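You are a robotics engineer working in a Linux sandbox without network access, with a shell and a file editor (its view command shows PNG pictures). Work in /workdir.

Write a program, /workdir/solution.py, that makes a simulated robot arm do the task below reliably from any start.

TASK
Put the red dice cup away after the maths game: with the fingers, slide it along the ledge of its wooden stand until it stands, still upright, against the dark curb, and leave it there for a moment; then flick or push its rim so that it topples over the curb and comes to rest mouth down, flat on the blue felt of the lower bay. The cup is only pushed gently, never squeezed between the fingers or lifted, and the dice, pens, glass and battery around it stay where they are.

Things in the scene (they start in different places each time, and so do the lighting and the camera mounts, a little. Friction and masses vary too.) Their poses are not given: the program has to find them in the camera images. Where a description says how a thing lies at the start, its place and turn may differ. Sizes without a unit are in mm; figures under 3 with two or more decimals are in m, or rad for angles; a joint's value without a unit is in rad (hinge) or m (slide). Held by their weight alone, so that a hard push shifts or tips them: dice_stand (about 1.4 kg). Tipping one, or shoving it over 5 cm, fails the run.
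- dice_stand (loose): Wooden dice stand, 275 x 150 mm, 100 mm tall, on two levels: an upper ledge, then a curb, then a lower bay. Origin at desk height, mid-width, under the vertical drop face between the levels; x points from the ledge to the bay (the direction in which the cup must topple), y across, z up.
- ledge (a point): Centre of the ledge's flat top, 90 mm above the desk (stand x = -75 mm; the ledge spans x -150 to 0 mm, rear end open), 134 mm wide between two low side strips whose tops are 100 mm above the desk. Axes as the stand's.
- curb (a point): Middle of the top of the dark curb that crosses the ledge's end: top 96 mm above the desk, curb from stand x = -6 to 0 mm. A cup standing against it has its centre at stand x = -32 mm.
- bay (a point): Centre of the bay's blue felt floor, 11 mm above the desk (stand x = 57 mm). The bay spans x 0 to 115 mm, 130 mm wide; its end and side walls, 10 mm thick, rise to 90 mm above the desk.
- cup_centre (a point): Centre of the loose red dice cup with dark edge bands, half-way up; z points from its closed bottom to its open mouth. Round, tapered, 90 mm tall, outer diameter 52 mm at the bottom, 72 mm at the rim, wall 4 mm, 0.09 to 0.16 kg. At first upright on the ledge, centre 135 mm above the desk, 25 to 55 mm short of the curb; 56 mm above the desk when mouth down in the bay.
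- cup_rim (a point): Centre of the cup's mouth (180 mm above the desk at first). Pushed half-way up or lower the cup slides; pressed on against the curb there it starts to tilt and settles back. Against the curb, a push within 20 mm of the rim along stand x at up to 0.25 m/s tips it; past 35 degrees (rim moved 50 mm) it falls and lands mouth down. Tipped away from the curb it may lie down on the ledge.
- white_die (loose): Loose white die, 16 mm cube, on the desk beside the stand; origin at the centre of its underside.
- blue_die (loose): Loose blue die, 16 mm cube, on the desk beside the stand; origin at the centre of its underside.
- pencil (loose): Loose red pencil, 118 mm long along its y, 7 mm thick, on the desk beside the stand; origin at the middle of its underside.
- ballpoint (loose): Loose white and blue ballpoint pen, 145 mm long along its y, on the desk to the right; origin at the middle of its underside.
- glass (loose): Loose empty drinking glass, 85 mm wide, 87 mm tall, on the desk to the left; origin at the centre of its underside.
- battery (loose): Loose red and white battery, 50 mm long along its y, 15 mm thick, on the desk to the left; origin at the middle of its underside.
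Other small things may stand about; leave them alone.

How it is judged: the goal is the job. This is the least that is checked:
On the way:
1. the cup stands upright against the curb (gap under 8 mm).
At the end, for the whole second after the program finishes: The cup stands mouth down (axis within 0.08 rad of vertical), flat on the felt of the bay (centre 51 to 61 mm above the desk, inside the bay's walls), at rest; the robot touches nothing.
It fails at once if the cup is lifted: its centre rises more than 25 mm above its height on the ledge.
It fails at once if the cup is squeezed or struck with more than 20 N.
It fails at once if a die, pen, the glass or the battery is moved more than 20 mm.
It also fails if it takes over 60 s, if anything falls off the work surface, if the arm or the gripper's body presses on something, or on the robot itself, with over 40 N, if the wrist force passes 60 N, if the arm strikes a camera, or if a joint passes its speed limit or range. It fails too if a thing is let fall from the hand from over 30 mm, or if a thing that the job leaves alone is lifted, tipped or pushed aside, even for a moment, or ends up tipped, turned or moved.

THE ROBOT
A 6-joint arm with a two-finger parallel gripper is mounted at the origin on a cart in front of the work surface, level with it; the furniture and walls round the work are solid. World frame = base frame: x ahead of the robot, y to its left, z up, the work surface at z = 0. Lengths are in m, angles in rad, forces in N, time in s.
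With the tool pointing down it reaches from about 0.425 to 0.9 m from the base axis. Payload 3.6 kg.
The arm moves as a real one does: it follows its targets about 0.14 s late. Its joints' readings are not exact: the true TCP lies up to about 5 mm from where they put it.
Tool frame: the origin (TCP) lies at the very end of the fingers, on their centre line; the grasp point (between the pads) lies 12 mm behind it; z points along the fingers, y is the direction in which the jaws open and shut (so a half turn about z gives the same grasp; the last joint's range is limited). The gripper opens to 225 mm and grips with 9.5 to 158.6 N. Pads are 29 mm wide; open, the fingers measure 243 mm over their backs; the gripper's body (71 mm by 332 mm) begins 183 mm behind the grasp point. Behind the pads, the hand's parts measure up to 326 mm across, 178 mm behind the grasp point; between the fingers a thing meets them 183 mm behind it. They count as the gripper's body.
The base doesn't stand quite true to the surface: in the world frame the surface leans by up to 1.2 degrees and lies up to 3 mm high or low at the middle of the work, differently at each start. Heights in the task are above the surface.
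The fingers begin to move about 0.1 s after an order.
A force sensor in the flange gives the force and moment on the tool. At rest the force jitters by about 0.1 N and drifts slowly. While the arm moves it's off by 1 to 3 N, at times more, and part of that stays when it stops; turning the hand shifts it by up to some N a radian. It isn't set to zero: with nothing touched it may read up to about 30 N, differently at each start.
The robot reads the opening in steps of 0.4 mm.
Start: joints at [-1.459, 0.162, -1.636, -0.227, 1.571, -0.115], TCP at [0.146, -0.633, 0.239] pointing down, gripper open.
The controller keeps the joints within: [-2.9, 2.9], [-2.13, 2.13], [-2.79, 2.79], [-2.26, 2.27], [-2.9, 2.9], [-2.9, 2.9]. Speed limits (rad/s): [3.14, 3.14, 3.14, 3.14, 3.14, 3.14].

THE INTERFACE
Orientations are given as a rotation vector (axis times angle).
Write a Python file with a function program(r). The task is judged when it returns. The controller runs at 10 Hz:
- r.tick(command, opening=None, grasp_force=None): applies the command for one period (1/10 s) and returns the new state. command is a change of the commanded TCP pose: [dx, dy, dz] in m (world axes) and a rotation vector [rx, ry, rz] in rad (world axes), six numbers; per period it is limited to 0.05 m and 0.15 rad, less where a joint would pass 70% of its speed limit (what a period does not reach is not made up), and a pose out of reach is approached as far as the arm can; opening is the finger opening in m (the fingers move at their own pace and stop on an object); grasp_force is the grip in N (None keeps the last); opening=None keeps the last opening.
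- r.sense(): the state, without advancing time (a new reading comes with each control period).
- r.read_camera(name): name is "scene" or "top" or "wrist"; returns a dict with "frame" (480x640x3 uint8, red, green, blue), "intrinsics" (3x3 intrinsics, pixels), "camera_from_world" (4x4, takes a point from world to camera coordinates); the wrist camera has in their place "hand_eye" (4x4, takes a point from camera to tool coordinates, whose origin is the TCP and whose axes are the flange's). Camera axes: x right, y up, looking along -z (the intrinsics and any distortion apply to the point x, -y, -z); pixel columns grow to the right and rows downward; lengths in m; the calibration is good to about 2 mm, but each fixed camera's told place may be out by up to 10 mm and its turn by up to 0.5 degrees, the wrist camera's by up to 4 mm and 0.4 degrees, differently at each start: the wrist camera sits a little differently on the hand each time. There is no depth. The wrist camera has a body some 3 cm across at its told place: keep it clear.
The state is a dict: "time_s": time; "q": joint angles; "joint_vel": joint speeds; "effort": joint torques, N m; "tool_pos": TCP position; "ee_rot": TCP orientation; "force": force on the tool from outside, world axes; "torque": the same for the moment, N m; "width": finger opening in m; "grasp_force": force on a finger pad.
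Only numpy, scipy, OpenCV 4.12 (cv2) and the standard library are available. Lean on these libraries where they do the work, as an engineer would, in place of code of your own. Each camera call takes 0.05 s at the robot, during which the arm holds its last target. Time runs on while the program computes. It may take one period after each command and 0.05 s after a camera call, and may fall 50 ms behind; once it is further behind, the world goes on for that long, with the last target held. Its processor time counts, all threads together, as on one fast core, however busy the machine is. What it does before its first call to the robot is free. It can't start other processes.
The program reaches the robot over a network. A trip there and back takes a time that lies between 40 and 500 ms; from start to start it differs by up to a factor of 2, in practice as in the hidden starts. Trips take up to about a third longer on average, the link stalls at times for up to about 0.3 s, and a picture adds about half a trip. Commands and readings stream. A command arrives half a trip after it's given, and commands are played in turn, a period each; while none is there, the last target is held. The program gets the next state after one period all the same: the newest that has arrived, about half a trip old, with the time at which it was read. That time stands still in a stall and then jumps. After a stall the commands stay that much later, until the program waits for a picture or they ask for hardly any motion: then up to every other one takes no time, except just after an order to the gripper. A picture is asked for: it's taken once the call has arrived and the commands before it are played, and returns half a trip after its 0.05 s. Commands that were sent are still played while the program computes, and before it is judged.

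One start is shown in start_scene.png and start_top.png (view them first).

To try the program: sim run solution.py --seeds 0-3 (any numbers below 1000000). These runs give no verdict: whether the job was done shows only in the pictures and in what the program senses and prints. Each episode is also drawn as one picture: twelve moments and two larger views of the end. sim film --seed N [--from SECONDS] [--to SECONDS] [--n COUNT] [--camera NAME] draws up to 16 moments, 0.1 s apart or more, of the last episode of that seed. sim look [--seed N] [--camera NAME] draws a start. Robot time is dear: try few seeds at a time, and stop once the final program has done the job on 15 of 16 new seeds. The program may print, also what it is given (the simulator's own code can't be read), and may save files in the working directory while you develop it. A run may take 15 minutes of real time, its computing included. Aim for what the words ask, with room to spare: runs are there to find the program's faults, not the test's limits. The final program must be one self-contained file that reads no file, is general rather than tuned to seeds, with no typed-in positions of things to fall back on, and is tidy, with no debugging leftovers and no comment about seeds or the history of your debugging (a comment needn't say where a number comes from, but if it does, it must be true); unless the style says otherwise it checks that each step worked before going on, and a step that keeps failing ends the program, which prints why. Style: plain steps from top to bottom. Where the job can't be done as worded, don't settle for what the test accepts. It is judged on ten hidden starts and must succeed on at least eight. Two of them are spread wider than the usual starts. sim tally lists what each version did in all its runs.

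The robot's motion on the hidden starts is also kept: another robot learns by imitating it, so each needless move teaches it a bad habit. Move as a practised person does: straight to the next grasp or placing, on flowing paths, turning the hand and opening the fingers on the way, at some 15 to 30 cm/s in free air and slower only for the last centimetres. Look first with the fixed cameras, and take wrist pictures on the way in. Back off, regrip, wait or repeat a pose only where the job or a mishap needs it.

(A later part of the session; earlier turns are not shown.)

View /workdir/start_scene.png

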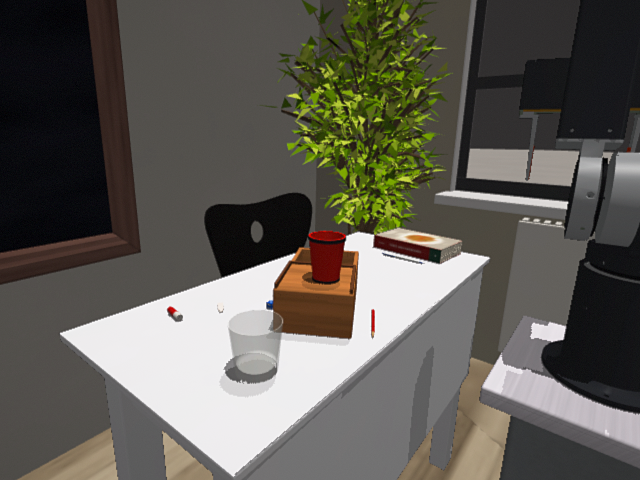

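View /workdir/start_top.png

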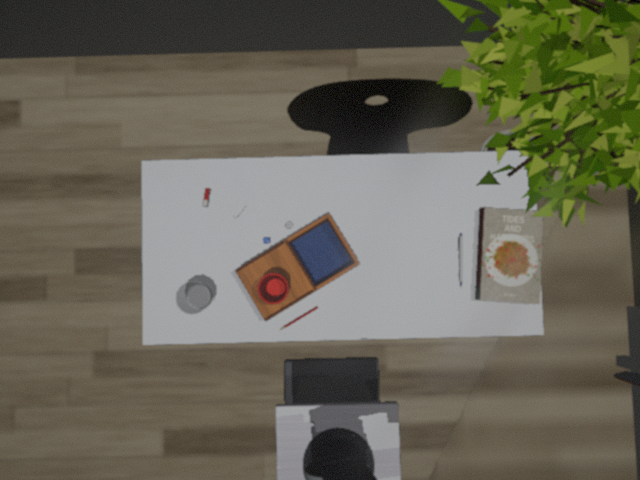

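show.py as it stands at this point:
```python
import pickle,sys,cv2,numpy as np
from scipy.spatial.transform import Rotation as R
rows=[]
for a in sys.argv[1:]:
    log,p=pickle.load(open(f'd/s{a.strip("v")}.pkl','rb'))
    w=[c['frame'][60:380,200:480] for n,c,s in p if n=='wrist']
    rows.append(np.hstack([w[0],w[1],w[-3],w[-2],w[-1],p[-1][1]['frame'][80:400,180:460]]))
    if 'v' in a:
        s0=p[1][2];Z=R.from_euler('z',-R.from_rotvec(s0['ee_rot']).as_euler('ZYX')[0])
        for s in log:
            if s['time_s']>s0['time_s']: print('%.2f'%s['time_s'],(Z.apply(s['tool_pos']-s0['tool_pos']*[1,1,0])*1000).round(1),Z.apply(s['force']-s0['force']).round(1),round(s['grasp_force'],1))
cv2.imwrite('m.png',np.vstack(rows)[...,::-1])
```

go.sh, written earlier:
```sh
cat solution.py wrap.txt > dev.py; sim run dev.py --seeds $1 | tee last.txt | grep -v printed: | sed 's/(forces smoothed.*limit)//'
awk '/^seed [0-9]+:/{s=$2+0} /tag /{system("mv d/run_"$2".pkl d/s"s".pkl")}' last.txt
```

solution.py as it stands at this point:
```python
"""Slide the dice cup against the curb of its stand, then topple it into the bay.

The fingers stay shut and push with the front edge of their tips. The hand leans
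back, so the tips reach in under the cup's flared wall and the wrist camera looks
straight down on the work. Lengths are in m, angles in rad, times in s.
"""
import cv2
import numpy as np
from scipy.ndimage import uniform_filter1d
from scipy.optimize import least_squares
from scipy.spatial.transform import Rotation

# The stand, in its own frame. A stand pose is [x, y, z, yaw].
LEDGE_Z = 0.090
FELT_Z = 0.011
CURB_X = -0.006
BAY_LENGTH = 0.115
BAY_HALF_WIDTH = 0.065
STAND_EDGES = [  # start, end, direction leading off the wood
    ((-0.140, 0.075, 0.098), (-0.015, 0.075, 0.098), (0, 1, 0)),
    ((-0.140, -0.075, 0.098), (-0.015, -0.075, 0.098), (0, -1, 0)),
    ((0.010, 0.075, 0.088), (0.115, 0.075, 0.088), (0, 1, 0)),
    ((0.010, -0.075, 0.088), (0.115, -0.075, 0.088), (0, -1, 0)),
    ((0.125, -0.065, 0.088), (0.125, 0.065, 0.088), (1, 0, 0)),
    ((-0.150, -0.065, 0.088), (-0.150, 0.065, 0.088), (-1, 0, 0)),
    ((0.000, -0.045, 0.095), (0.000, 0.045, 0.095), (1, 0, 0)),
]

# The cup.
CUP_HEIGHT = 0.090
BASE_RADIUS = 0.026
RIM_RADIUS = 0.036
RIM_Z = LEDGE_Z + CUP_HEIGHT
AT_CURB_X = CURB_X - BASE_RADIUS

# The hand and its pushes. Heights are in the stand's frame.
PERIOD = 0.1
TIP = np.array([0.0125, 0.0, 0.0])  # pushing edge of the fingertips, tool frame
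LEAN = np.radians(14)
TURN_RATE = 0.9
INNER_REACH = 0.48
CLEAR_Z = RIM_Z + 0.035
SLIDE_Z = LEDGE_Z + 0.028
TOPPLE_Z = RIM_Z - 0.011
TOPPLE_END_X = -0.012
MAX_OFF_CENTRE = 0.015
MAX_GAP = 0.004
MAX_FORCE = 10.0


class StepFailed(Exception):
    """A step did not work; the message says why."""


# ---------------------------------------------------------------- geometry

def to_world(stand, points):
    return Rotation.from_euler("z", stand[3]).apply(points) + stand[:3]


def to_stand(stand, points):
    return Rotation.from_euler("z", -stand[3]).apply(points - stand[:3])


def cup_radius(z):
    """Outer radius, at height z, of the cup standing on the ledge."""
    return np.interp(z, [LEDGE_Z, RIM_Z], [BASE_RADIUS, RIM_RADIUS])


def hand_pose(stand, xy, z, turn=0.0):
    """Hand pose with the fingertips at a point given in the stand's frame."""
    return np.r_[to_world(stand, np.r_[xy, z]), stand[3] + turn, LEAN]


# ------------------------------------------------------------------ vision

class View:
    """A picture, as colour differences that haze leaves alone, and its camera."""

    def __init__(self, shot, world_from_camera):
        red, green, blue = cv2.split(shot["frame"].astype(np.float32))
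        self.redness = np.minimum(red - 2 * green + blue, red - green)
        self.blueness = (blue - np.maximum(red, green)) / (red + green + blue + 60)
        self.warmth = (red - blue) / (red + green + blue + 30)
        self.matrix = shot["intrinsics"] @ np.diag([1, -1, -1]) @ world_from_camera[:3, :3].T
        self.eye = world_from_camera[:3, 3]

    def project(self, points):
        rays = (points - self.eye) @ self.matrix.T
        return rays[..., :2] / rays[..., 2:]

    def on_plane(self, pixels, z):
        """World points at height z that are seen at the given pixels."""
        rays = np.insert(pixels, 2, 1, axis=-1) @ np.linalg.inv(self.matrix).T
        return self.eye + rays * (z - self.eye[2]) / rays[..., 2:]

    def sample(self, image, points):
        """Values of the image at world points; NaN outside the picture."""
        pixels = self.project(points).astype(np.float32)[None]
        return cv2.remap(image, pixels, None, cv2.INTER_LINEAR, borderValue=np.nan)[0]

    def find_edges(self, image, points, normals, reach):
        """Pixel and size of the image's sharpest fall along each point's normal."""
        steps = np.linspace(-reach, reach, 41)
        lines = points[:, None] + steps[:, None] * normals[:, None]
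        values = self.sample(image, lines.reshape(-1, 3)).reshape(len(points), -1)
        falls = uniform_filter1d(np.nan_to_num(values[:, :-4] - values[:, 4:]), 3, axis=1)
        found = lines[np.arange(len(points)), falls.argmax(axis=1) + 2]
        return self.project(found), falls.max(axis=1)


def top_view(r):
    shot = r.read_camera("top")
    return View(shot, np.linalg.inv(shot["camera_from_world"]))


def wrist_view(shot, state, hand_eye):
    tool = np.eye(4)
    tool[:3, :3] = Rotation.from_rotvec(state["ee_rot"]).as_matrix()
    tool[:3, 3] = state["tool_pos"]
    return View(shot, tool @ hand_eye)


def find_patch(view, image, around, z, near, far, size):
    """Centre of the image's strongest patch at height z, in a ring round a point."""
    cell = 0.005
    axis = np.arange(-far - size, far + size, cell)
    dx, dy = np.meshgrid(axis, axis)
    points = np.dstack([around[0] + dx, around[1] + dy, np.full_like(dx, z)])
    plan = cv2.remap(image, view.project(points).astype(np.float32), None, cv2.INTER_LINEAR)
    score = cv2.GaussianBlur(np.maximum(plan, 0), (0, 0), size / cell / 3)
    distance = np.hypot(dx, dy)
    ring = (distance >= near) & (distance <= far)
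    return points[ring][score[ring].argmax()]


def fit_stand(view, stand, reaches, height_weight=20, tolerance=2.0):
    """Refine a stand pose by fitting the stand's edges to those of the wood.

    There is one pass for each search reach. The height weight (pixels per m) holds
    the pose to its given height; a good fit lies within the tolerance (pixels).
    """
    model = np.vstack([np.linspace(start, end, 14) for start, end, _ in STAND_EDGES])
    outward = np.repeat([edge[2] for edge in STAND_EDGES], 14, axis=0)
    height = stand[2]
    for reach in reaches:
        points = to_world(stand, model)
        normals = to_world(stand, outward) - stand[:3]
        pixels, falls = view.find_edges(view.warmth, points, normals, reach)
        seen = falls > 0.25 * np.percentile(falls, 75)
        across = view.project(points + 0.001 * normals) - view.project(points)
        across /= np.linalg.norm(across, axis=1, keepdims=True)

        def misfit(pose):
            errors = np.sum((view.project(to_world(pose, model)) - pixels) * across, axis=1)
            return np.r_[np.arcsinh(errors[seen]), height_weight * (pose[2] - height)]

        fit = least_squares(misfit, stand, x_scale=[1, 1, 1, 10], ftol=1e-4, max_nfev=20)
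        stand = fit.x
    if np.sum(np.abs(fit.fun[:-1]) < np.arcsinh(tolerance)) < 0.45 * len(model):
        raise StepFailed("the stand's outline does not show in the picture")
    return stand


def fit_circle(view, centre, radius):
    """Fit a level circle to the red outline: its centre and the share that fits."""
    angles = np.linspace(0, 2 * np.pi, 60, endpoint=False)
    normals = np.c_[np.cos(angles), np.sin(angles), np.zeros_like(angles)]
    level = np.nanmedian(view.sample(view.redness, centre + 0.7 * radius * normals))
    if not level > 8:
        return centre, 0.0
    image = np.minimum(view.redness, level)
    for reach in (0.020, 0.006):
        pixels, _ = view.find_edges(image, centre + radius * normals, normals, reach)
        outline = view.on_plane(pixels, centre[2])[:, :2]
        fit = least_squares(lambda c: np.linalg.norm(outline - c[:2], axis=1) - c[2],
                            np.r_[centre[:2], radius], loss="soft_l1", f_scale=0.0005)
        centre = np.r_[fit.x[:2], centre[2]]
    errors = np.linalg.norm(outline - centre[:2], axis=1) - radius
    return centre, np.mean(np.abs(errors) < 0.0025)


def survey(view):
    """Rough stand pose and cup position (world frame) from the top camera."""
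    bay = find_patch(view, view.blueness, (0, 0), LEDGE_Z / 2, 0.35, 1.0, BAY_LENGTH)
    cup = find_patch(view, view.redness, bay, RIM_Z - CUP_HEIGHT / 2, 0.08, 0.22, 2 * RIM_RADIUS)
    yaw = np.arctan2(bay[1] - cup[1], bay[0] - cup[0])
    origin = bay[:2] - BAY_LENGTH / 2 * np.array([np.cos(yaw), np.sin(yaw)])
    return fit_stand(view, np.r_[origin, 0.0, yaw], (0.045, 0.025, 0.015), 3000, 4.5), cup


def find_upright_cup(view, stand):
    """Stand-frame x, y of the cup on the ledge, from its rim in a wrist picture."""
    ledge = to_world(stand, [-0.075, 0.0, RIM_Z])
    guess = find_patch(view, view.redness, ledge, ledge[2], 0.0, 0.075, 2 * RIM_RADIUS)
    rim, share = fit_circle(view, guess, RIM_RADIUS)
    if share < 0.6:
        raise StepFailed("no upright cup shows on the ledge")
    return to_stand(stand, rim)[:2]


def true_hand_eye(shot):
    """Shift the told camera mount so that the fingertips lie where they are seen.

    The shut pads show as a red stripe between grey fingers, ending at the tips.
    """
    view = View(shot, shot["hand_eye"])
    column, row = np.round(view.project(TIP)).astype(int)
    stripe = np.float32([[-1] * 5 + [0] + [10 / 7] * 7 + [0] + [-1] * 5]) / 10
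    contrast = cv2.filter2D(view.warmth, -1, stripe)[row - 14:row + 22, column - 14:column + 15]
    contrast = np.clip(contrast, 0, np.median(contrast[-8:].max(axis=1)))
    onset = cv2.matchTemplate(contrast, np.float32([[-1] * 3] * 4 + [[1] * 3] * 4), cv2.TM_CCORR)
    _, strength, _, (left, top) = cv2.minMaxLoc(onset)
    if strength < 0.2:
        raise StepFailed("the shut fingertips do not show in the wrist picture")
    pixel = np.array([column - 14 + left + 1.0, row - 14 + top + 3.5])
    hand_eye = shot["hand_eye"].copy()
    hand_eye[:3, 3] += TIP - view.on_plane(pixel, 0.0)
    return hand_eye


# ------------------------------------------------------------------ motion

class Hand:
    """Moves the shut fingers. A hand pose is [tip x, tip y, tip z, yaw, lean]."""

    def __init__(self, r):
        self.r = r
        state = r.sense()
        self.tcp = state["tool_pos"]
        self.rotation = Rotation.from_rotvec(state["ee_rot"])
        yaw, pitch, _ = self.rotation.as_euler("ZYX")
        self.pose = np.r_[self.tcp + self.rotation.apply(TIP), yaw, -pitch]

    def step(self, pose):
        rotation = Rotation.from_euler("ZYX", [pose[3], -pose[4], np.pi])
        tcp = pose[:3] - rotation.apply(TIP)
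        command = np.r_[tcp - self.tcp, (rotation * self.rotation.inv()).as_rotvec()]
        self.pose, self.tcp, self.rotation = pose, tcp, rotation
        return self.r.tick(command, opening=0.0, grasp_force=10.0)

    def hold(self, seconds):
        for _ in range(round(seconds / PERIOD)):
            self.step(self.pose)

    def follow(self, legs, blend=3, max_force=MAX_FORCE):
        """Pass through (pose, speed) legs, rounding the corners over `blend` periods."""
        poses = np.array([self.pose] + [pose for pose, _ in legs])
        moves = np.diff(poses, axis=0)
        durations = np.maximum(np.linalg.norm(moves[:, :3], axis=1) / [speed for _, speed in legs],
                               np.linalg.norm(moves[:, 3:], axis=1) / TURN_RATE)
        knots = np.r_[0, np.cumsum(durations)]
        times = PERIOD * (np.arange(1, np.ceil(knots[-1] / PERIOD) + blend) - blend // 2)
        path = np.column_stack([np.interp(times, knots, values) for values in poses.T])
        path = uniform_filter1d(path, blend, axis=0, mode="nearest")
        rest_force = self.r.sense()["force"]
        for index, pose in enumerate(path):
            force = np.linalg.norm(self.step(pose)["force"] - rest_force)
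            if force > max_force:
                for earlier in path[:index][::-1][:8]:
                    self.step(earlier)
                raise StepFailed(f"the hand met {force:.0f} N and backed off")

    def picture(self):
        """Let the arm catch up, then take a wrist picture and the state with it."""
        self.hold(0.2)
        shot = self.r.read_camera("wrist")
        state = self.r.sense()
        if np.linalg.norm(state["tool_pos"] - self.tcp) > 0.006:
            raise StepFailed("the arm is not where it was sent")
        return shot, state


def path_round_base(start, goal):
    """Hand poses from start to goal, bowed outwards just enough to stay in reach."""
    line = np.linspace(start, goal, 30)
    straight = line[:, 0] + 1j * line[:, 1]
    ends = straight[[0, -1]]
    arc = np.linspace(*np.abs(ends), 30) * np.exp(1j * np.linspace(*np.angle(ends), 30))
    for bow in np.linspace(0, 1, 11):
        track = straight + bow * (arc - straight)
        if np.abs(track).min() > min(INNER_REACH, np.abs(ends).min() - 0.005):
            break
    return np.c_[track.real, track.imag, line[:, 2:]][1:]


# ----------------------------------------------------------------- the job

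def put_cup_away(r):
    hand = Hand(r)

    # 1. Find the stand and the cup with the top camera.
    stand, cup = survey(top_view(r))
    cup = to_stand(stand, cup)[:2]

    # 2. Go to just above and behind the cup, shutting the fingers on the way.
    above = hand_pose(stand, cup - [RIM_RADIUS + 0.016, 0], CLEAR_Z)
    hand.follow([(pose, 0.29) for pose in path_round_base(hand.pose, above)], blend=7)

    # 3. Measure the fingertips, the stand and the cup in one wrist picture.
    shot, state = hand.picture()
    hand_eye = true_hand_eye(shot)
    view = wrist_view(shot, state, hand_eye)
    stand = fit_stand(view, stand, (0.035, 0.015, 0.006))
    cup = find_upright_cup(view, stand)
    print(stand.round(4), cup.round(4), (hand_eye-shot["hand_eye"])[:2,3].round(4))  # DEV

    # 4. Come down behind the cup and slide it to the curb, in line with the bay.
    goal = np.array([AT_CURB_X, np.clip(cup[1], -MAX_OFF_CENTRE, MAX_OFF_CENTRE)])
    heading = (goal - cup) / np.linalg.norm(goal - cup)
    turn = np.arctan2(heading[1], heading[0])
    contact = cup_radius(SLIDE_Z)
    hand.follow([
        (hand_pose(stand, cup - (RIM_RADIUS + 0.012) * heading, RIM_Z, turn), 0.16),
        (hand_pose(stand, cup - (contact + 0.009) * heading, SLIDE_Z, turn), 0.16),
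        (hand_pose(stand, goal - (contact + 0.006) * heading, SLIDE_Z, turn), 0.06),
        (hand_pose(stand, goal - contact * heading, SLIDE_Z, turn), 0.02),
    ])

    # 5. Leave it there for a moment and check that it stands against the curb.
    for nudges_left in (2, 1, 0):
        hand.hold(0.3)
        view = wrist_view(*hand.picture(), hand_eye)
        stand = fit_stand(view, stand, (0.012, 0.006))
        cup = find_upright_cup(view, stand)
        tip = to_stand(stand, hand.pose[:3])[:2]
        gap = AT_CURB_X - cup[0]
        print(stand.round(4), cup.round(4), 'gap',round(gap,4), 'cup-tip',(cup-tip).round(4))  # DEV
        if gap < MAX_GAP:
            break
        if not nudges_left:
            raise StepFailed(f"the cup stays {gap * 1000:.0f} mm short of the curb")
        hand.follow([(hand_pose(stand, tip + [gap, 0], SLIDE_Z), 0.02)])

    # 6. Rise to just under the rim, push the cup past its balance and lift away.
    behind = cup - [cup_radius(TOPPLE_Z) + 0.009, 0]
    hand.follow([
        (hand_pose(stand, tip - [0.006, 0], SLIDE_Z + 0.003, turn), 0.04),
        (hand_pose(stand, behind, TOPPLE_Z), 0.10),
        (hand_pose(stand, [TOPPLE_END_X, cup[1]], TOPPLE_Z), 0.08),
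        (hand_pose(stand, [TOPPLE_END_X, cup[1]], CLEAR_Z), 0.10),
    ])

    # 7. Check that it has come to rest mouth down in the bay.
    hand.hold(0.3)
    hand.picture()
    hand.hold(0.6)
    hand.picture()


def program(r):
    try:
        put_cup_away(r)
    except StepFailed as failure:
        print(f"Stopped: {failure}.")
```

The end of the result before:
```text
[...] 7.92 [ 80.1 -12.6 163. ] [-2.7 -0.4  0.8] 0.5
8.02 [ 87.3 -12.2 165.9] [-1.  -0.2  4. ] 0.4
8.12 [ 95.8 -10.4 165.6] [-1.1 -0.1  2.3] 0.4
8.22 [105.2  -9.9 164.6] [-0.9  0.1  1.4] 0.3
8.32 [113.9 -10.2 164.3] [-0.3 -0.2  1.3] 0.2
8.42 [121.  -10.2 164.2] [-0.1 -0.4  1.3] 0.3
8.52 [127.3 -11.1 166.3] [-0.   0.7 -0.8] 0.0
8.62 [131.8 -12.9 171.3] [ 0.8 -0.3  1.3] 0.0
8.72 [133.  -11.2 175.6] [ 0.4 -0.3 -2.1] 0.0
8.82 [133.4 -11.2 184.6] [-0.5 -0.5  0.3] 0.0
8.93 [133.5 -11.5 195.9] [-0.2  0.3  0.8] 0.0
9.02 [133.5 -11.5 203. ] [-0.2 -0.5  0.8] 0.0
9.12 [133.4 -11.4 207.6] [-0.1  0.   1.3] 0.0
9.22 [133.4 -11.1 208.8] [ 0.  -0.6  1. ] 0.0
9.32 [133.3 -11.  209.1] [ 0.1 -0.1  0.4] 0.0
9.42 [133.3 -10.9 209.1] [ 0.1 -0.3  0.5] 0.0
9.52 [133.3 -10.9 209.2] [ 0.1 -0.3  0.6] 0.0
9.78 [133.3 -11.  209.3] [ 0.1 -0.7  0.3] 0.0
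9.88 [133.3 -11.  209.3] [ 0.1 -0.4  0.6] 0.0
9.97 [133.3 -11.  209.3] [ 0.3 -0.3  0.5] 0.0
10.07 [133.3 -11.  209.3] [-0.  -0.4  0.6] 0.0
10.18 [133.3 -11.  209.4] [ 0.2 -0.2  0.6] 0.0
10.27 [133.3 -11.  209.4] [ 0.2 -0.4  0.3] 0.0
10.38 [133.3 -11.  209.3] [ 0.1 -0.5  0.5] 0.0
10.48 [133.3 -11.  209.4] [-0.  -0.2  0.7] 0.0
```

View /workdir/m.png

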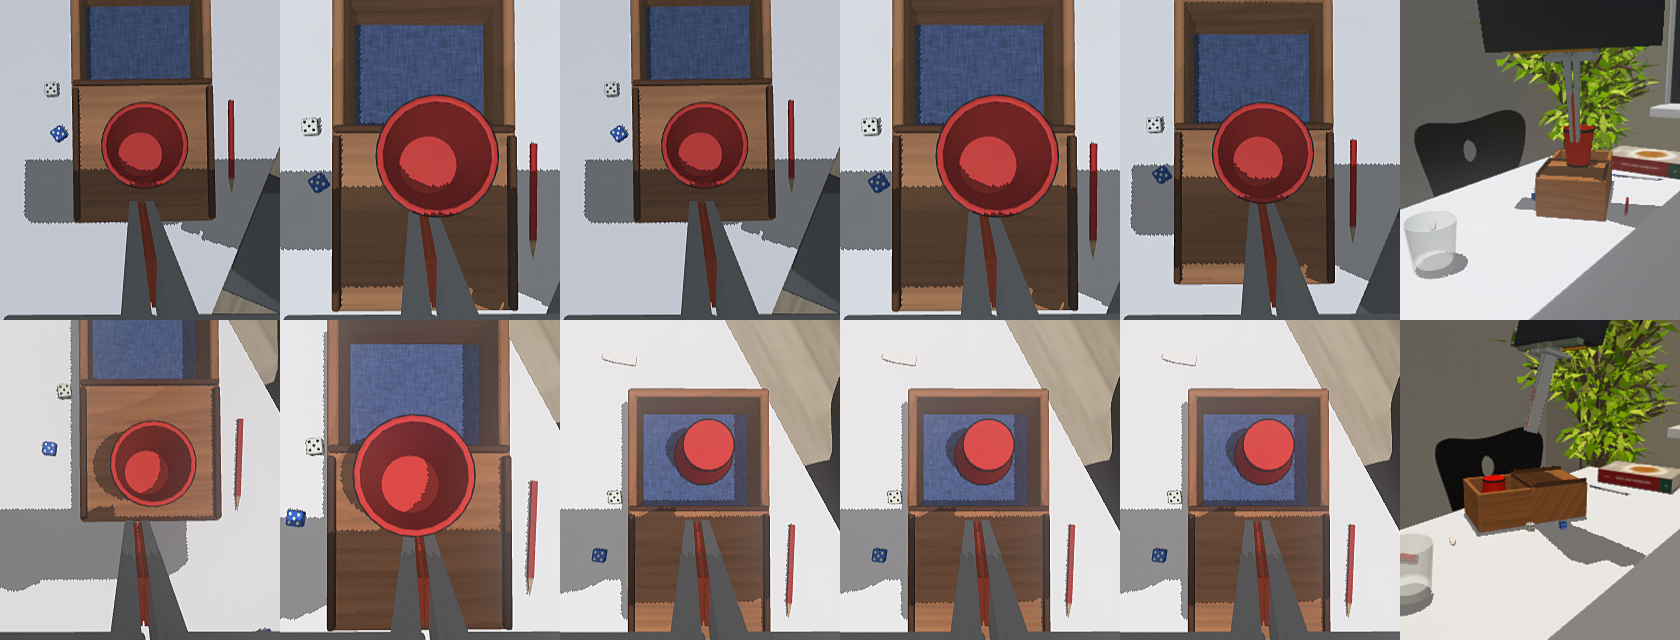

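```bash
cd /workdir; python3 - <<'E'
s=open('solution.py').read()
s=s.replace('CURB_X = -0.006\n','CURB_X = -0.006\nCURB_Z = 0.096\n').replace('TOPPLE_END_X = -0.012','TOPPLE_ANGLE = np.radians(42)').replace('MAX_FORCE = 10.0','MAX_FORCE = 14.0')
s=s.replace('''        self.blueness =''','''        self.is_red = (red - green > 8) & (green - blue < 0.25 * (red - green))
        self.blueness =''')
s=s.replace('''def true_hand_eye''','''def stands_mouth_down(view, stand):
    """Whether the red shape in the bay is that of the cup, mouth down on the felt."""
    mask = cv2.morphologyEx(view.is_red.astype(np.uint8), cv2.MORPH_CLOSE, np.ones((3, 3)))
    disc = cv2.getStructuringElement(cv2.MORPH_ELLIPSE, (15, 15))
    contours, _ = cv2.findContours(cv2.morphologyEx(mask, cv2.MORPH_OPEN, disc),
                                   cv2.RETR_EXTERNAL, cv2.CHAIN_APPROX_SIMPLE)
    if not contours:
        return False
    ring = unit_circle()
    cup = np.vstack([RIM_RADIUS * ring + [0, 0, FELT_Z],
                     BASE_RADIUS * ring + [0, 0, FELT_Z + CUP_HEIGHT]])

    def extents(pixels):
        return (pixels @ ring[:, :2].T).max(axis=0)

    seen = extents(max(contours, key=cv2.contourArea)[:, 0])
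    fit = least_squares(lambda xy: extents(view.project(to_world(stand, cup + [*xy, 0]))) - seen,
                        [BAY_LENGTH / 2, 0.0])
    print('final', fit.x.round(4), fit.fun.mean().round(2), fit.fun.std().round(2))  # DEV
    in_bay = 0 < fit.x[0] < BAY_LENGTH and abs(fit.x[1]) < BAY_HALF_WIDTH
    return in_bay and abs(fit.fun.mean()) < 2.0 and fit.fun.std() < 0.8


def true_hand_eye''')
s=s.replace('''    angles = np.linspace(0, 2 * np.pi, 60, endpoint=False)
    normals = np.c_[np.cos(angles), np.sin(angles), np.zeros_like(angles)]
''','    normals = unit_circle()\n')
s=s.replace('''def cup_radius''','''def unit_circle():
    angles = np.linspace(0, 2 * np.pi, 60, endpoint=False)
    return np.c_[np.cos(angles), np.sin(angles), np.zeros_like(angles)]


def cup_radius''')
s=s.replace('''        rest_force = self.r.sense()["force"]\n''','').replace('- rest_force','- self.rest_force').replace('''        self.tcp = state["tool_pos"]\n''','''        self.rest_force = state["force"]\n        self.tcp = state["tool_pos"]\n''')
s=s.replace('above)], blend=7)','above)],\n                blend=7, max_force=2 * MAX_FORCE)').replace('''    hand_eye = true_hand_eye(shot)
''','''    hand.rest_force = state["force"]
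    hand_eye = true_hand_eye(shot)
''').replace('contact = cup_radius(SLIDE_Z)','contact = cup_radius(SLIDE_Z) + 0.0005')
a=s.index('    # 6.');b=s.index('def program')
s=s[:a]+'''    # 6. Rise to just under the rim, push the cup past its balance and lift away.
    # The tips swing with the wall about the curb: on a level path the pads would wedge.
    pivot = np.array([CURB_X, cup[1], CURB_Z])
    touch = np.array([AT_CURB_X - cup_radius(TOPPLE_Z), cup[1], TOPPLE_Z])
    swing = Rotation.from_rotvec(np.outer(np.linspace(0, TOPPLE_ANGLE, 8), [0, 1, 0]))
    arc = pivot + swing.apply(touch - pivot)
    hand.follow([
        (hand_pose(stand, tip - [0.006, 0], SLIDE_Z + 0.003, turn), 0.05),
        (hand_pose(stand, touch[:2] - [0.010, 0], TOPPLE_Z - 0.003), 0.13),
        *[(hand_pose(stand, point[:2], point[2]), 0.08) for point in arc],
        (hand_pose(stand, arc[-1, :2], CLEAR_Z + 0.015), 0.12),
    ])

    # 7. Check that it has come to rest mouth down in the bay.
    for _ in range(3):
        hand.hold(0.3)
        if stands_mouth_down(wrist_view(*hand.picture(), hand_eye), stand):
            print("The cup stands mouth down in the bay.")
            return
    raise StepFailed("the cup did not come to rest mouth down in the bay")


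'''+s[b:]
open('solution.py','w').write(s)
E
sed -i 's/w\[-3\],//' show.py; bash go.sh 0,20,25,28,36,43; python3 show.py 0 20 25 28 36 43
```

View /workdir/m.png

```text
seed 0: ran (13.12 s)
  peaks : {'wrist_N': 2.86, 'joint_speed': 0.24}
    tag 6969
    [ 0.5056 -0.0818 -0.003  -1.1613] [-0.0783  0.0026] [ 0.0024 -0.0004]
    [ 0.505  -0.0819 -0.0012 -1.1591] [-0.0313 -0.0038] gap -0.0007 cup-tip [ 0.0302 -0.0071]
    final [ 0.2141 -0.1215] -15.79 26.98
    final [ 0.2136 -0.1211] -15.42 26.92
    final [ 0.2136 -0.1211] -15.42 26.92
    Stopped: the cup did not come to rest mouth down in the bay.
seed 20: ran (13.98 s)
  peaks : {'wrist_N': 4.58, 'joint_speed': 0.29}
    tag 14921
    [ 0.5251  0.0848 -0.0017  0.0549] [-0.085  -0.0145] [0.     0.0004]
    [ 0.5251  0.0833 -0.0006  0.0571] [-0.0328 -0.0125] gap 0.0008 cup-tip [0.0287 0.0003]
    final [-0.0726  0.011 ] 8.64 4.26
    final [-0.0726  0.011 ] 8.64 4.25
    final [-0.0726  0.011 ] 8.64 4.25
    Stopped: the cup did not come to rest mouth down in the bay.
seed 25: ran (12.94 s)
  peaks : {'wrist_N': 4.62, 'joint_speed': 0.24}
    tag 1112
    [ 0.5933 -0.1525 -0.0021 -0.3154] [-0.0631 -0.0042] [0.0008 0.0034]
    [ 0.5922 -0.1535 -0.0013 -0.315 ] [-0.0308 -0.0028] gap -0.0012 cup-tip [ 0.0301 -0.    ]
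    final [ 0.0576 -0.2003] -16.91 27.1
    final [ 0.0582 -0.1997] -16.8 26.88
    final [ 0.0582 -0.1997] -16.8 26.88
    Stopped: the cup did not come to rest mouth down in the bay.
seed 28: ran (15.29 s)
  peaks : {'wrist_N': 4.22, 'joint_speed': 0.21}
    tag 12601
    [ 5.2780e-01  2.1390e-01 -9.0000e-04 -1.1309e+00] [-0.1071  0.0046] [-0.0023  0.0012]
    [ 0.5297  0.2115 -0.0036 -1.1294] [-0.0343 -0.0015] gap 0.0023 cup-tip [ 0.0303 -0.0055]
    final [-0.0695  0.0275] 4.9 5.17
    final [-0.0695  0.0275] 4.92 5.18
    final [-0.0695  0.0275] 4.92 5.18
    Stopped: the cup did not come to rest mouth down in the bay.
seed 36: ran (12.64 s)
  peaks : {'wrist_N': 2.99, 'joint_speed': 0.29}
    tag 11196
    [ 0.5019 -0.1046 -0.0022 -0.2302] [-0.0686 -0.0031] [-0.0023 -0.0011]
    [ 0.5023 -0.105  -0.004  -0.2321] [-0.0328 -0.0081] gap 0.0008 cup-tip [ 0.0293 -0.0051]
    final [ 0.0804 -0.2424] -15.84 27.98
    final [ 0.0805 -0.2425] -15.83 27.97
    final [ 0.0804 -0.2424] -15.88 27.99
    Stopped: the cup did not come to rest mouth down in the bay.
seed 43: ran (13.67 s)
  peaks : {'wrist_N': 3.79, 'joint_speed': 0.23}
    tag 7227
    [ 4.968e-01 -7.240e-02  1.000e-04  8.068e-01] [-0.102  -0.0131] [-0.0023 -0.0003]
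    [ 0.4974 -0.07   -0.001   0.8093] [-0.0317 -0.0148] gap -0.0003 cup-tip [ 0.0321 -0.0007]
    final [-0.0726  0.0133] 2.54 5.43
    final [-0.0727  0.0131] 2.47 5.43
    final [-0.0723  0.0133] 2.66 5.32
    Stopped: the cup did not come to rest mouth down in the bay.
seed 0 drawn, picture: /workdir/pics/film_12_0.png
seed 20 drawn, picture: /workdir/pics/film_12_20.png
seed 25 drawn, picture: /workdir/pics/film_12_25.png
seed 28 drawn, picture: /workdir/pics/film_12_28.png
seed 36 drawn, picture: /workdir/pics/film_12_36.png
seed 43 drawn, picture: /workdir/pics/film_12_43.png
6 run
```

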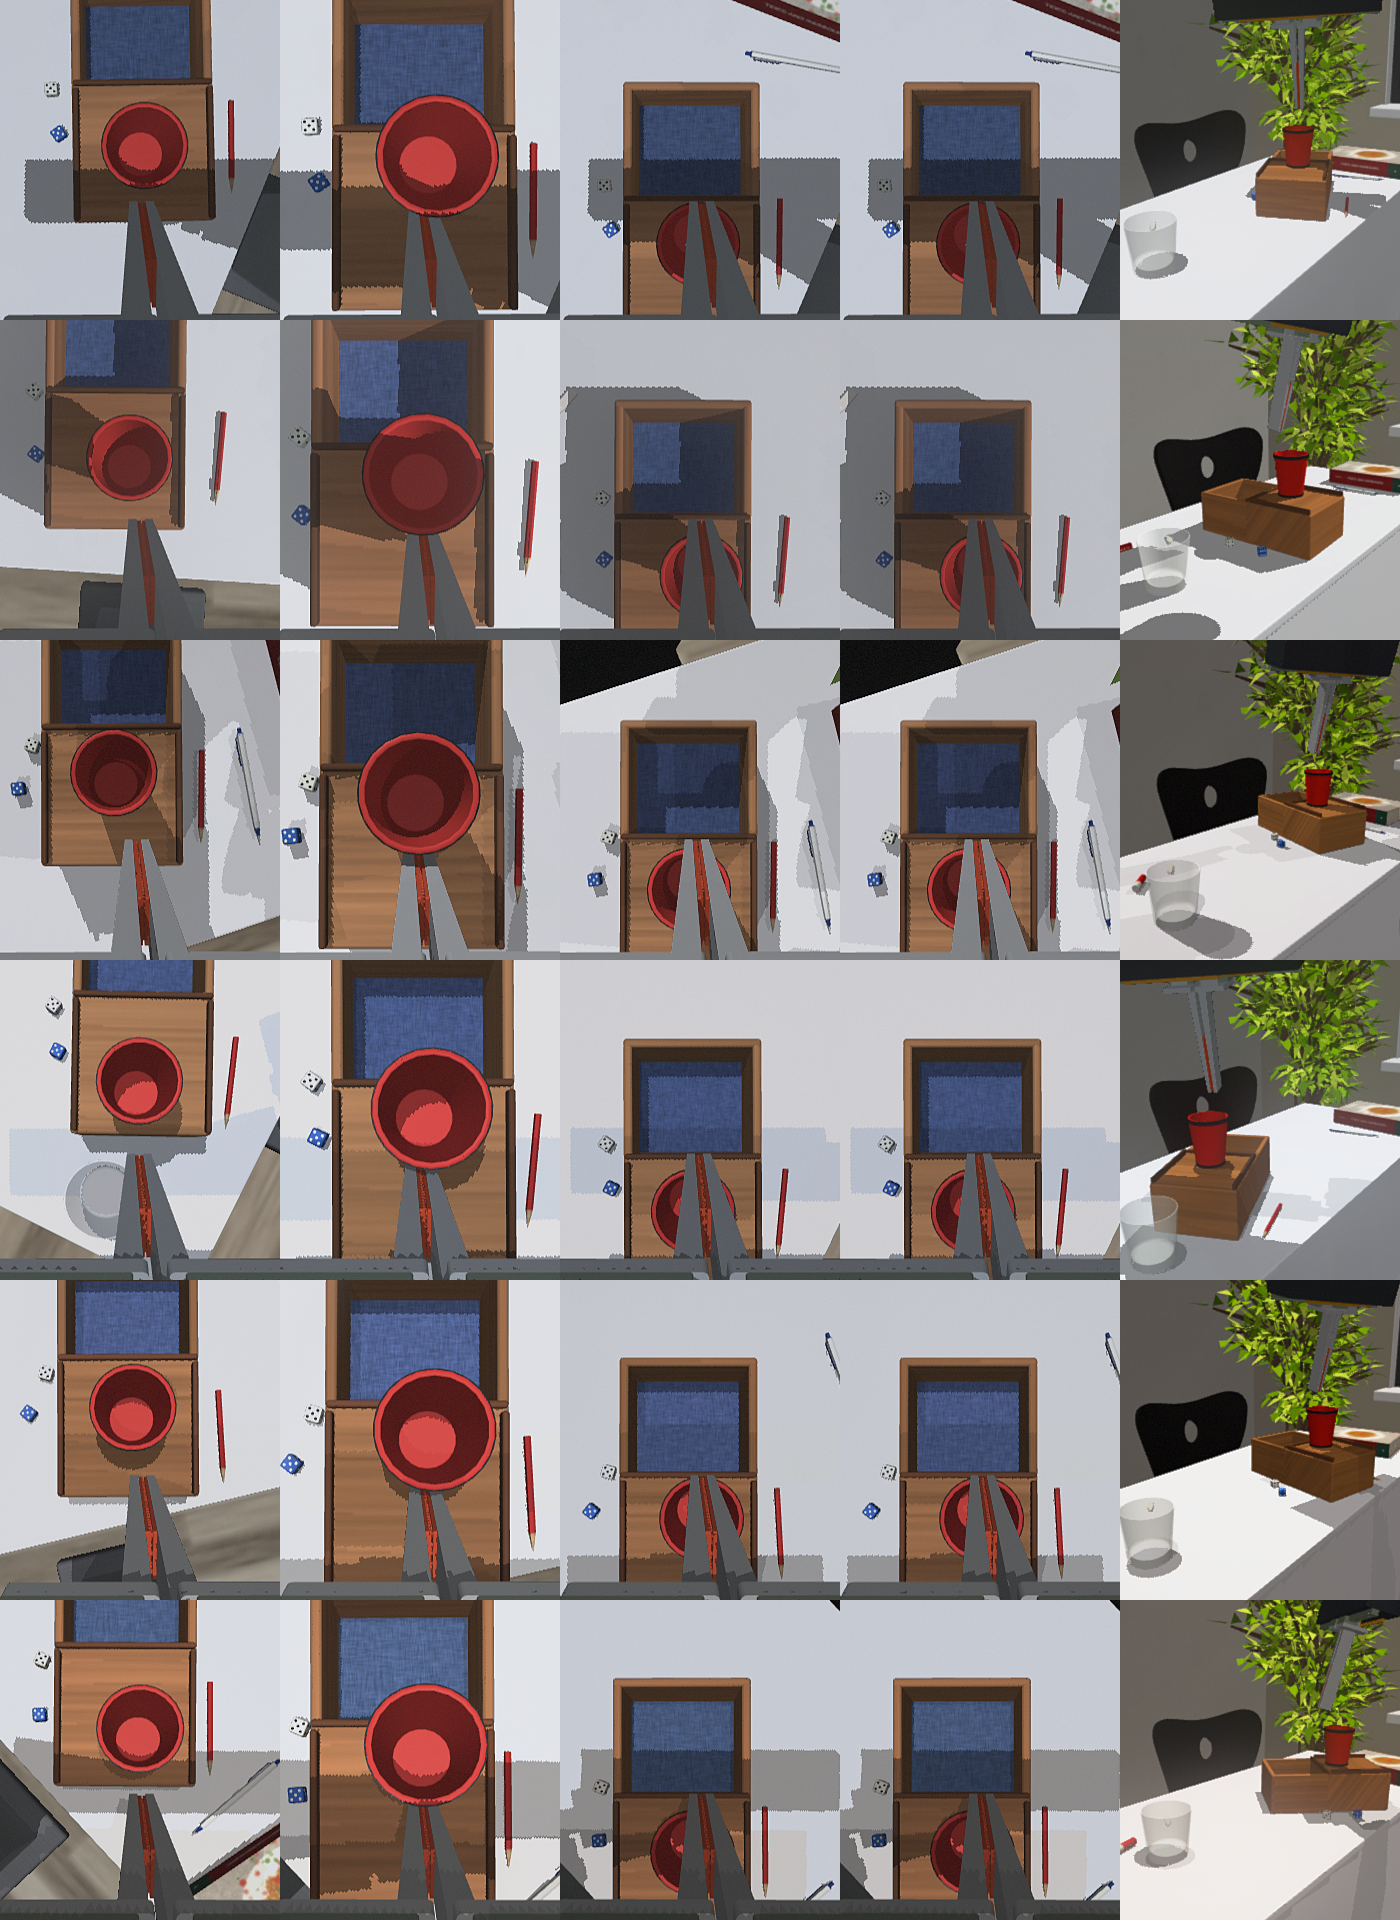

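```bash
cd /workdir; python3 show.py 20v | sed -n 26,62p; sim film --seed 20 --from 7.5 --to 9.0 --n 16 | tee f.txt; cp $(awk '{print $NF}' f.txt) f.png
```

View /workdir/f.png

```text
6.38 [ 73.7   7.4 113.7] [-2.4  0.7  0.6] 1.2
6.94 [ 73.9   7.3 113.8] [-3.5  0.6  0.9] 1.6
7.05 [ 73.9   7.3 113.7] [-3.5  0.7  1.1] 1.6
7.17 [ 73.8   7.3 114.7] [ 0.4  0.7 -0.5] 0.2
7.26 [ 71.8   7.6 117.1] [ 0.7  0.6 -1.6] 0.0
7.33 [ 69.8   7.8 120.6] [ 0.   0.2 -2.1] 0.0
7.47 [ 66.1   8.1 133.4] [ 0.5  1.4 -0.7] 0.0
7.56 [ 64.1   8.4 143.8] [-0.4  0.5 -0.6] 0.0
7.67 [ 63.9   8.4 154.9] [-0.5  0.9  0.4] 0.0
7.76 [ 66.2   8.1 161.9] [-0.7  0.8  0.5] 0.0
7.85 [ 70.7   7.7 168. ] [-1.   1.3  0.1] 0.1
7.96 [ 77.    7.  173.3] [-0.9  0.1 -0.1] 0.1
8.05 [ 82.7   7.  176.5] [-1.   1.2  0.2] 0.3
8.16 [ 90.1   7.2 179.9] [-0.6  1.2  1.3] 0.4
8.26 [ 97.3   7.5 182.4] [-1.7  0.8  0.6] 0.3
8.36 [104.4   7.7 184.2] [-0.7  1.2  0.9] 0.2
8.47 [111.5   7.6 184.6] [-0.5  0.5  0.7] 0.1
8.56 [118.1   7.6 185.1] [ 0.1  0.9 -1.4] 0.0
8.66 [125.9   7.4 189.1] [-0.   1.1 -3.2] 0.0
8.75 [132.1   7.2 196.5] [0.4 0.5 1.5] 0.0
8.85 [133.2   7.2 202.1] [-0.5  0.6 -1.4] 0.0
8.97 [134.1   7.2 212.8] [-0.2  0.8  0.5] 0.0
9.07 [134.1   7.2 219.9] [0.3 1.  0.7] 0.0
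9.16 [133.8   7.3 223.7] [0.2 0.3 0.6] 0.0
9.26 [133.5   7.3 225.5] [-0.1  0.8 -0.6] 0.0
9.29 [133.4   7.3 225.8] [-0.1  1.  -0. ] 0.0
9.46 [133.2   7.3 226.6] [ 0.5  0.7 -0.2] 0.0
9.87 [133.1   7.3 226.9] [ 0.3  0.5 -0.4] 0.0
9.96 [133.1   7.3 226.9] [ 0.   1.  -0.1] 0.0
10.07 [133.1   7.3 226.9] [ 0.   0.2 -0.4] 0.0
10.18 [133.1   7.3 227. ] [0.6 0.6 0. ] 0.0
10.28 [133.1   7.3 227. ] [ 0.1  0.8 -0.2] 0.0
10.58 [133.1   7.3 227. ] [ 0.2  0.7 -0.2] 0.0
10.70 [133.1   7.3 227. ] [ 0.1  0.7 -0.4] 0.0
10.81 [133.1   7.3 226.9] [ 0.2  1.  -0.2] 0.0
10.91 [133.1   7.3 227. ] [ 0.2  0.8 -0.4] 0.0
11.00 [133.1   7.3 227. ] [ 0.2  0.6 -0.3] 0.0
picture: /workdir/pics/part_0_20.png
```

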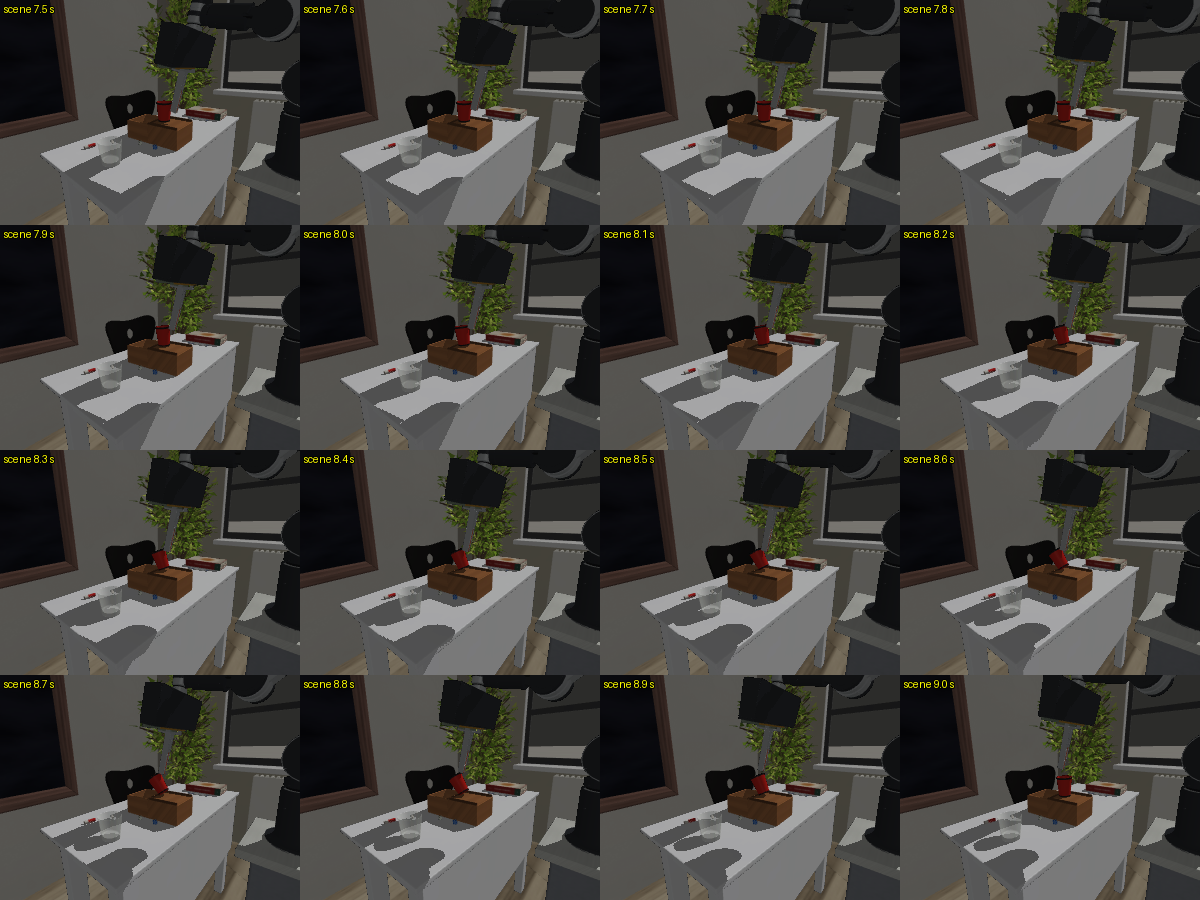

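```bash
cd /workdir; python3 - <<'E'
s=open('solution.py').read()
s=s.replace('np.radians(42)','np.radians(56)')
a=s.index('def stands_mouth_down');b=s.index('    ring = unit_circle()')
s=s[:a]+'''def outline_in_bay(view, stand):
    """Pixels round the largest red shape in the bay, or None if the bay is empty."""
    mask = cv2.morphologyEx(view.is_red.astype(np.uint8), cv2.MORPH_CLOSE, np.ones((3, 3)))
    disc = cv2.getStructuringElement(cv2.MORPH_ELLIPSE, (21, 21))
    contours, _ = cv2.findContours(cv2.morphologyEx(mask, cv2.MORPH_OPEN, disc),
                                   cv2.RETR_EXTERNAL, cv2.CHAIN_APPROX_NONE)
    for contour in sorted(contours, key=cv2.contourArea, reverse=True):
        x, y, _ = to_stand(stand, view.on_plane(contour[:, 0].mean(axis=0), LEDGE_Z))
        if 0 < x < BAY_LENGTH and abs(y) < BAY_HALF_WIDTH:
            return contour[:, 0]
    return None


def stands_mouth_down(view, stand, outline):
    """Whether an outline is that of the cup standing mouth down on the felt."""
'''+s[b:]
s=s.replace('extents(max(contours, key=cv2.contourArea)[:, 0])','extents(outline)').replace('''    in_bay = 0 < fit.x[0] < BAY_LENGTH and abs(fit.x[1]) < BAY_HALF_WIDTH
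    return in_bay and ''','    return ')
a=s.index('def put_cup_away')
s=s[:a]+'''def look_from_above(hand, stand, cup):
    """Go to just above and behind the cup and measure fingertips, stand and cup."""
    above = hand_pose(stand, cup - [RIM_RADIUS + 0.016, 0], CLEAR_Z)
    legs = [(pose, 0.29) for pose in path_round_base(hand.pose, above)]
    hand.follow(legs, blend=7, max_force=2 * MAX_FORCE)

    shot, state = hand.picture()
    hand.rest_force = state["force"]
    hand_eye = true_hand_eye(shot)
    view = wrist_view(shot, state, hand_eye)
    stand = fit_stand(view, stand, (0.035, 0.015, 0.006))
    cup = find_upright_cup(view, stand)
    print(stand.round(4), cup.round(4), (hand_eye-shot["hand_eye"])[:2,3].round(4))  # DEV
    return hand_eye, stand, cup


def slide_to_curb(hand, stand, cup):
    """Come down behind the cup and slide it to the curb, in line with the bay."""
    room = 0.3 * abs(AT_CURB_X - cup[0])
    shift = np.clip(np.clip(cup[1], -MAX_OFF_CENTRE, MAX_OFF_CENTRE) - cup[1], -room, room)
    goal = np.array([AT_CURB_X, cup[1] + shift])
    turn = np.arctan2(shift, abs(AT_CURB_X - cup[0]))
    heading = np.array([np.cos(turn), np.sin(turn)])
    contact = cup_radius(SLIDE_Z) + 0.0005
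    hand.follow([
        (hand_pose(stand, cup - (RIM_RADIUS + 0.012) * heading, RIM_Z, turn), 0.16),
        (hand_pose(stand, cup - (contact + 0.009) * heading, SLIDE_Z, turn), 0.16),
        (hand_pose(stand, goal - (contact + 0.006) * heading, SLIDE_Z, turn), 0.06),
        (hand_pose(stand, goal - contact * heading, SLIDE_Z, turn), 0.02),
    ])


def rest_at_curb(hand, hand_eye, stand):
    """Leave the cup for a moment and check that it stands against the curb."""
    for nudges_left in (2, 1, 0):
        hand.hold(0.4)
        view = wrist_view(*hand.picture(), hand_eye)
        stand = fit_stand(view, stand, (0.012, 0.006))
        cup = find_upright_cup(view, stand)
        gap = AT_CURB_X - cup[0]
        print(stand.round(4), cup.round(4), 'gap',round(gap,4), 'cup-tip',(cup-to_stand(stand, hand.pose[:3])[:2]).round(4))  # DEV
        if gap < MAX_GAP:
            return stand, cup
        if nudges_left:
            hand.follow([(hand.shifted(gap, 0.0), 0.02)])
    raise StepFailed(f"the cup stays {gap * 1000:.0f} mm short of the curb")


def topple(hand, stand, cup):
    """Rise to just under the rim, push the cup well past its balance and lift away.

    The tips swing with the wall about the curb: on a level path the pads would wedge.
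    """
    pivot = np.array([CURB_X, cup[1], CURB_Z])
    touch = np.array([AT_CURB_X - cup_radius(TOPPLE_Z), cup[1], TOPPLE_Z])
    swing = Rotation.from_rotvec(np.outer(np.linspace(0, TOPPLE_ANGLE, 10), [0, 1, 0]))
    arc = pivot + swing.apply(touch - pivot)
    hand.follow([
        (hand.shifted(-0.006, 0.003), 0.05),
        (hand_pose(stand, touch[:2] - [0.010, 0], TOPPLE_Z - 0.003), 0.13),
        *[(hand_pose(stand, point[:2], point[2]), 0.09) for point in arc],
        (hand_pose(stand, arc[-1, :2] - [0.010, 0], CLEAR_Z + 0.010), 0.15),
    ])


def has_landed(hand, hand_eye, stand):
    """True if the cup stands mouth down in the bay, False if it never got there."""
    for _ in range(3):
        hand.hold(0.4)
        view = wrist_view(*hand.picture(), hand_eye)
        outline = outline_in_bay(view, stand)
        if outline is None:
            return False
        if stands_mouth_down(view, stand, outline):
            return True
    raise StepFailed("the cup is in the bay but does not stand mouth down")


def program(r):
    try:
        hand = Hand(r)
        stand, cup = survey(top_view(r))
        for _ in range(3):
            hand_eye, stand, cup = look_from_above(hand, stand, cup)
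            slide_to_curb(hand, stand, cup)
            stand, cup = rest_at_curb(hand, hand_eye, stand)
            topple(hand, stand, cup)
            if has_landed(hand, hand_eye, stand):
                print("The cup stands mouth down in the bay.")
                return
        print("Stopped: the cup keeps falling back on to the ledge.")
    except StepFailed as failure:
        print(f"Stopped: {failure}.")
'''
s=s.replace('''    def hold(self''','''    def shifted(self, forward, up):
        """The present pose, moved along the hand's heading and upwards."""
        yaw = self.pose[3]
        return self.pose + [forward * np.cos(yaw), forward * np.sin(yaw), up, 0, 0]

    def hold(self''')
s=s.replace('''    return fit_stand(view, np.r_[origin, 0.0, yaw], (0.045, 0.025, 0.015), 3000, 4.5), cup''','''    stand = fit_stand(view, np.r_[origin, 0.0, yaw], (0.045, 0.025, 0.015),
                      height_weight=3000, tolerance=4.5)
    return stand, to_stand(stand, cup)[:2]''').replace('Rough stand pose and cup position (world frame) from','Rough stand pose, and stand-frame x, y of the cup, from')
open('solution.py','w').write(s)
E
sed -i 's/w\[-2\],//' show.py; bash go.sh 0,20,43; python3 show.py 0 20 43
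```

View /workdir/m.png

```text
seed 0: ran (12.15 s)
  peaks : {'wrist_N': 2.86, 'joint_speed': 0.24}
    tag 6969
    [ 0.5056 -0.0818 -0.003  -1.1613] [-0.0783  0.0026] [ 0.0024 -0.0004]
    [ 0.505  -0.0819 -0.0013 -1.1594] [-0.0313 -0.0038] gap -0.0007 cup-tip [ 0.0302 -0.0071]
    final [ 0.0753 -0.0022] 0.02 0.4
    The cup stands mouth down in the bay.
seed 20: ran (12.67 s)
  peaks : {'wrist_N': 4.58, 'joint_speed': 0.29}
    tag 14921
    [ 0.5251  0.0848 -0.0017  0.0549] [-0.085  -0.0145] [0.     0.0004]
    [ 0.5251  0.0833 -0.0006  0.0571] [-0.0328 -0.0125] gap 0.0008 cup-tip [0.0287 0.0003]
    final [ 0.0729 -0.0044] 0.32 0.21
    The cup stands mouth down in the bay.
seed 43: ran (12.48 s)
  peaks : {'wrist_N': 3.79, 'joint_speed': 0.23}
    tag 7227
    [ 4.968e-01 -7.240e-02  1.000e-04  8.068e-01] [-0.102  -0.0131] [-0.0023 -0.0003]
    [ 0.4974 -0.07   -0.001   0.8095] [-0.0317 -0.0148] gap -0.0003 cup-tip [ 0.0321 -0.0007]
    final [ 0.0623 -0.0187] 0.17 0.32
    The cup stands mouth down in the bay.
seed 0 drawn, picture: /workdir/pics/film_15_0.png
seed 20 drawn, picture: /workdir/pics/film_15_20.png
seed 43 drawn, picture: /workdir/pics/film_15_43.png
3 run
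```

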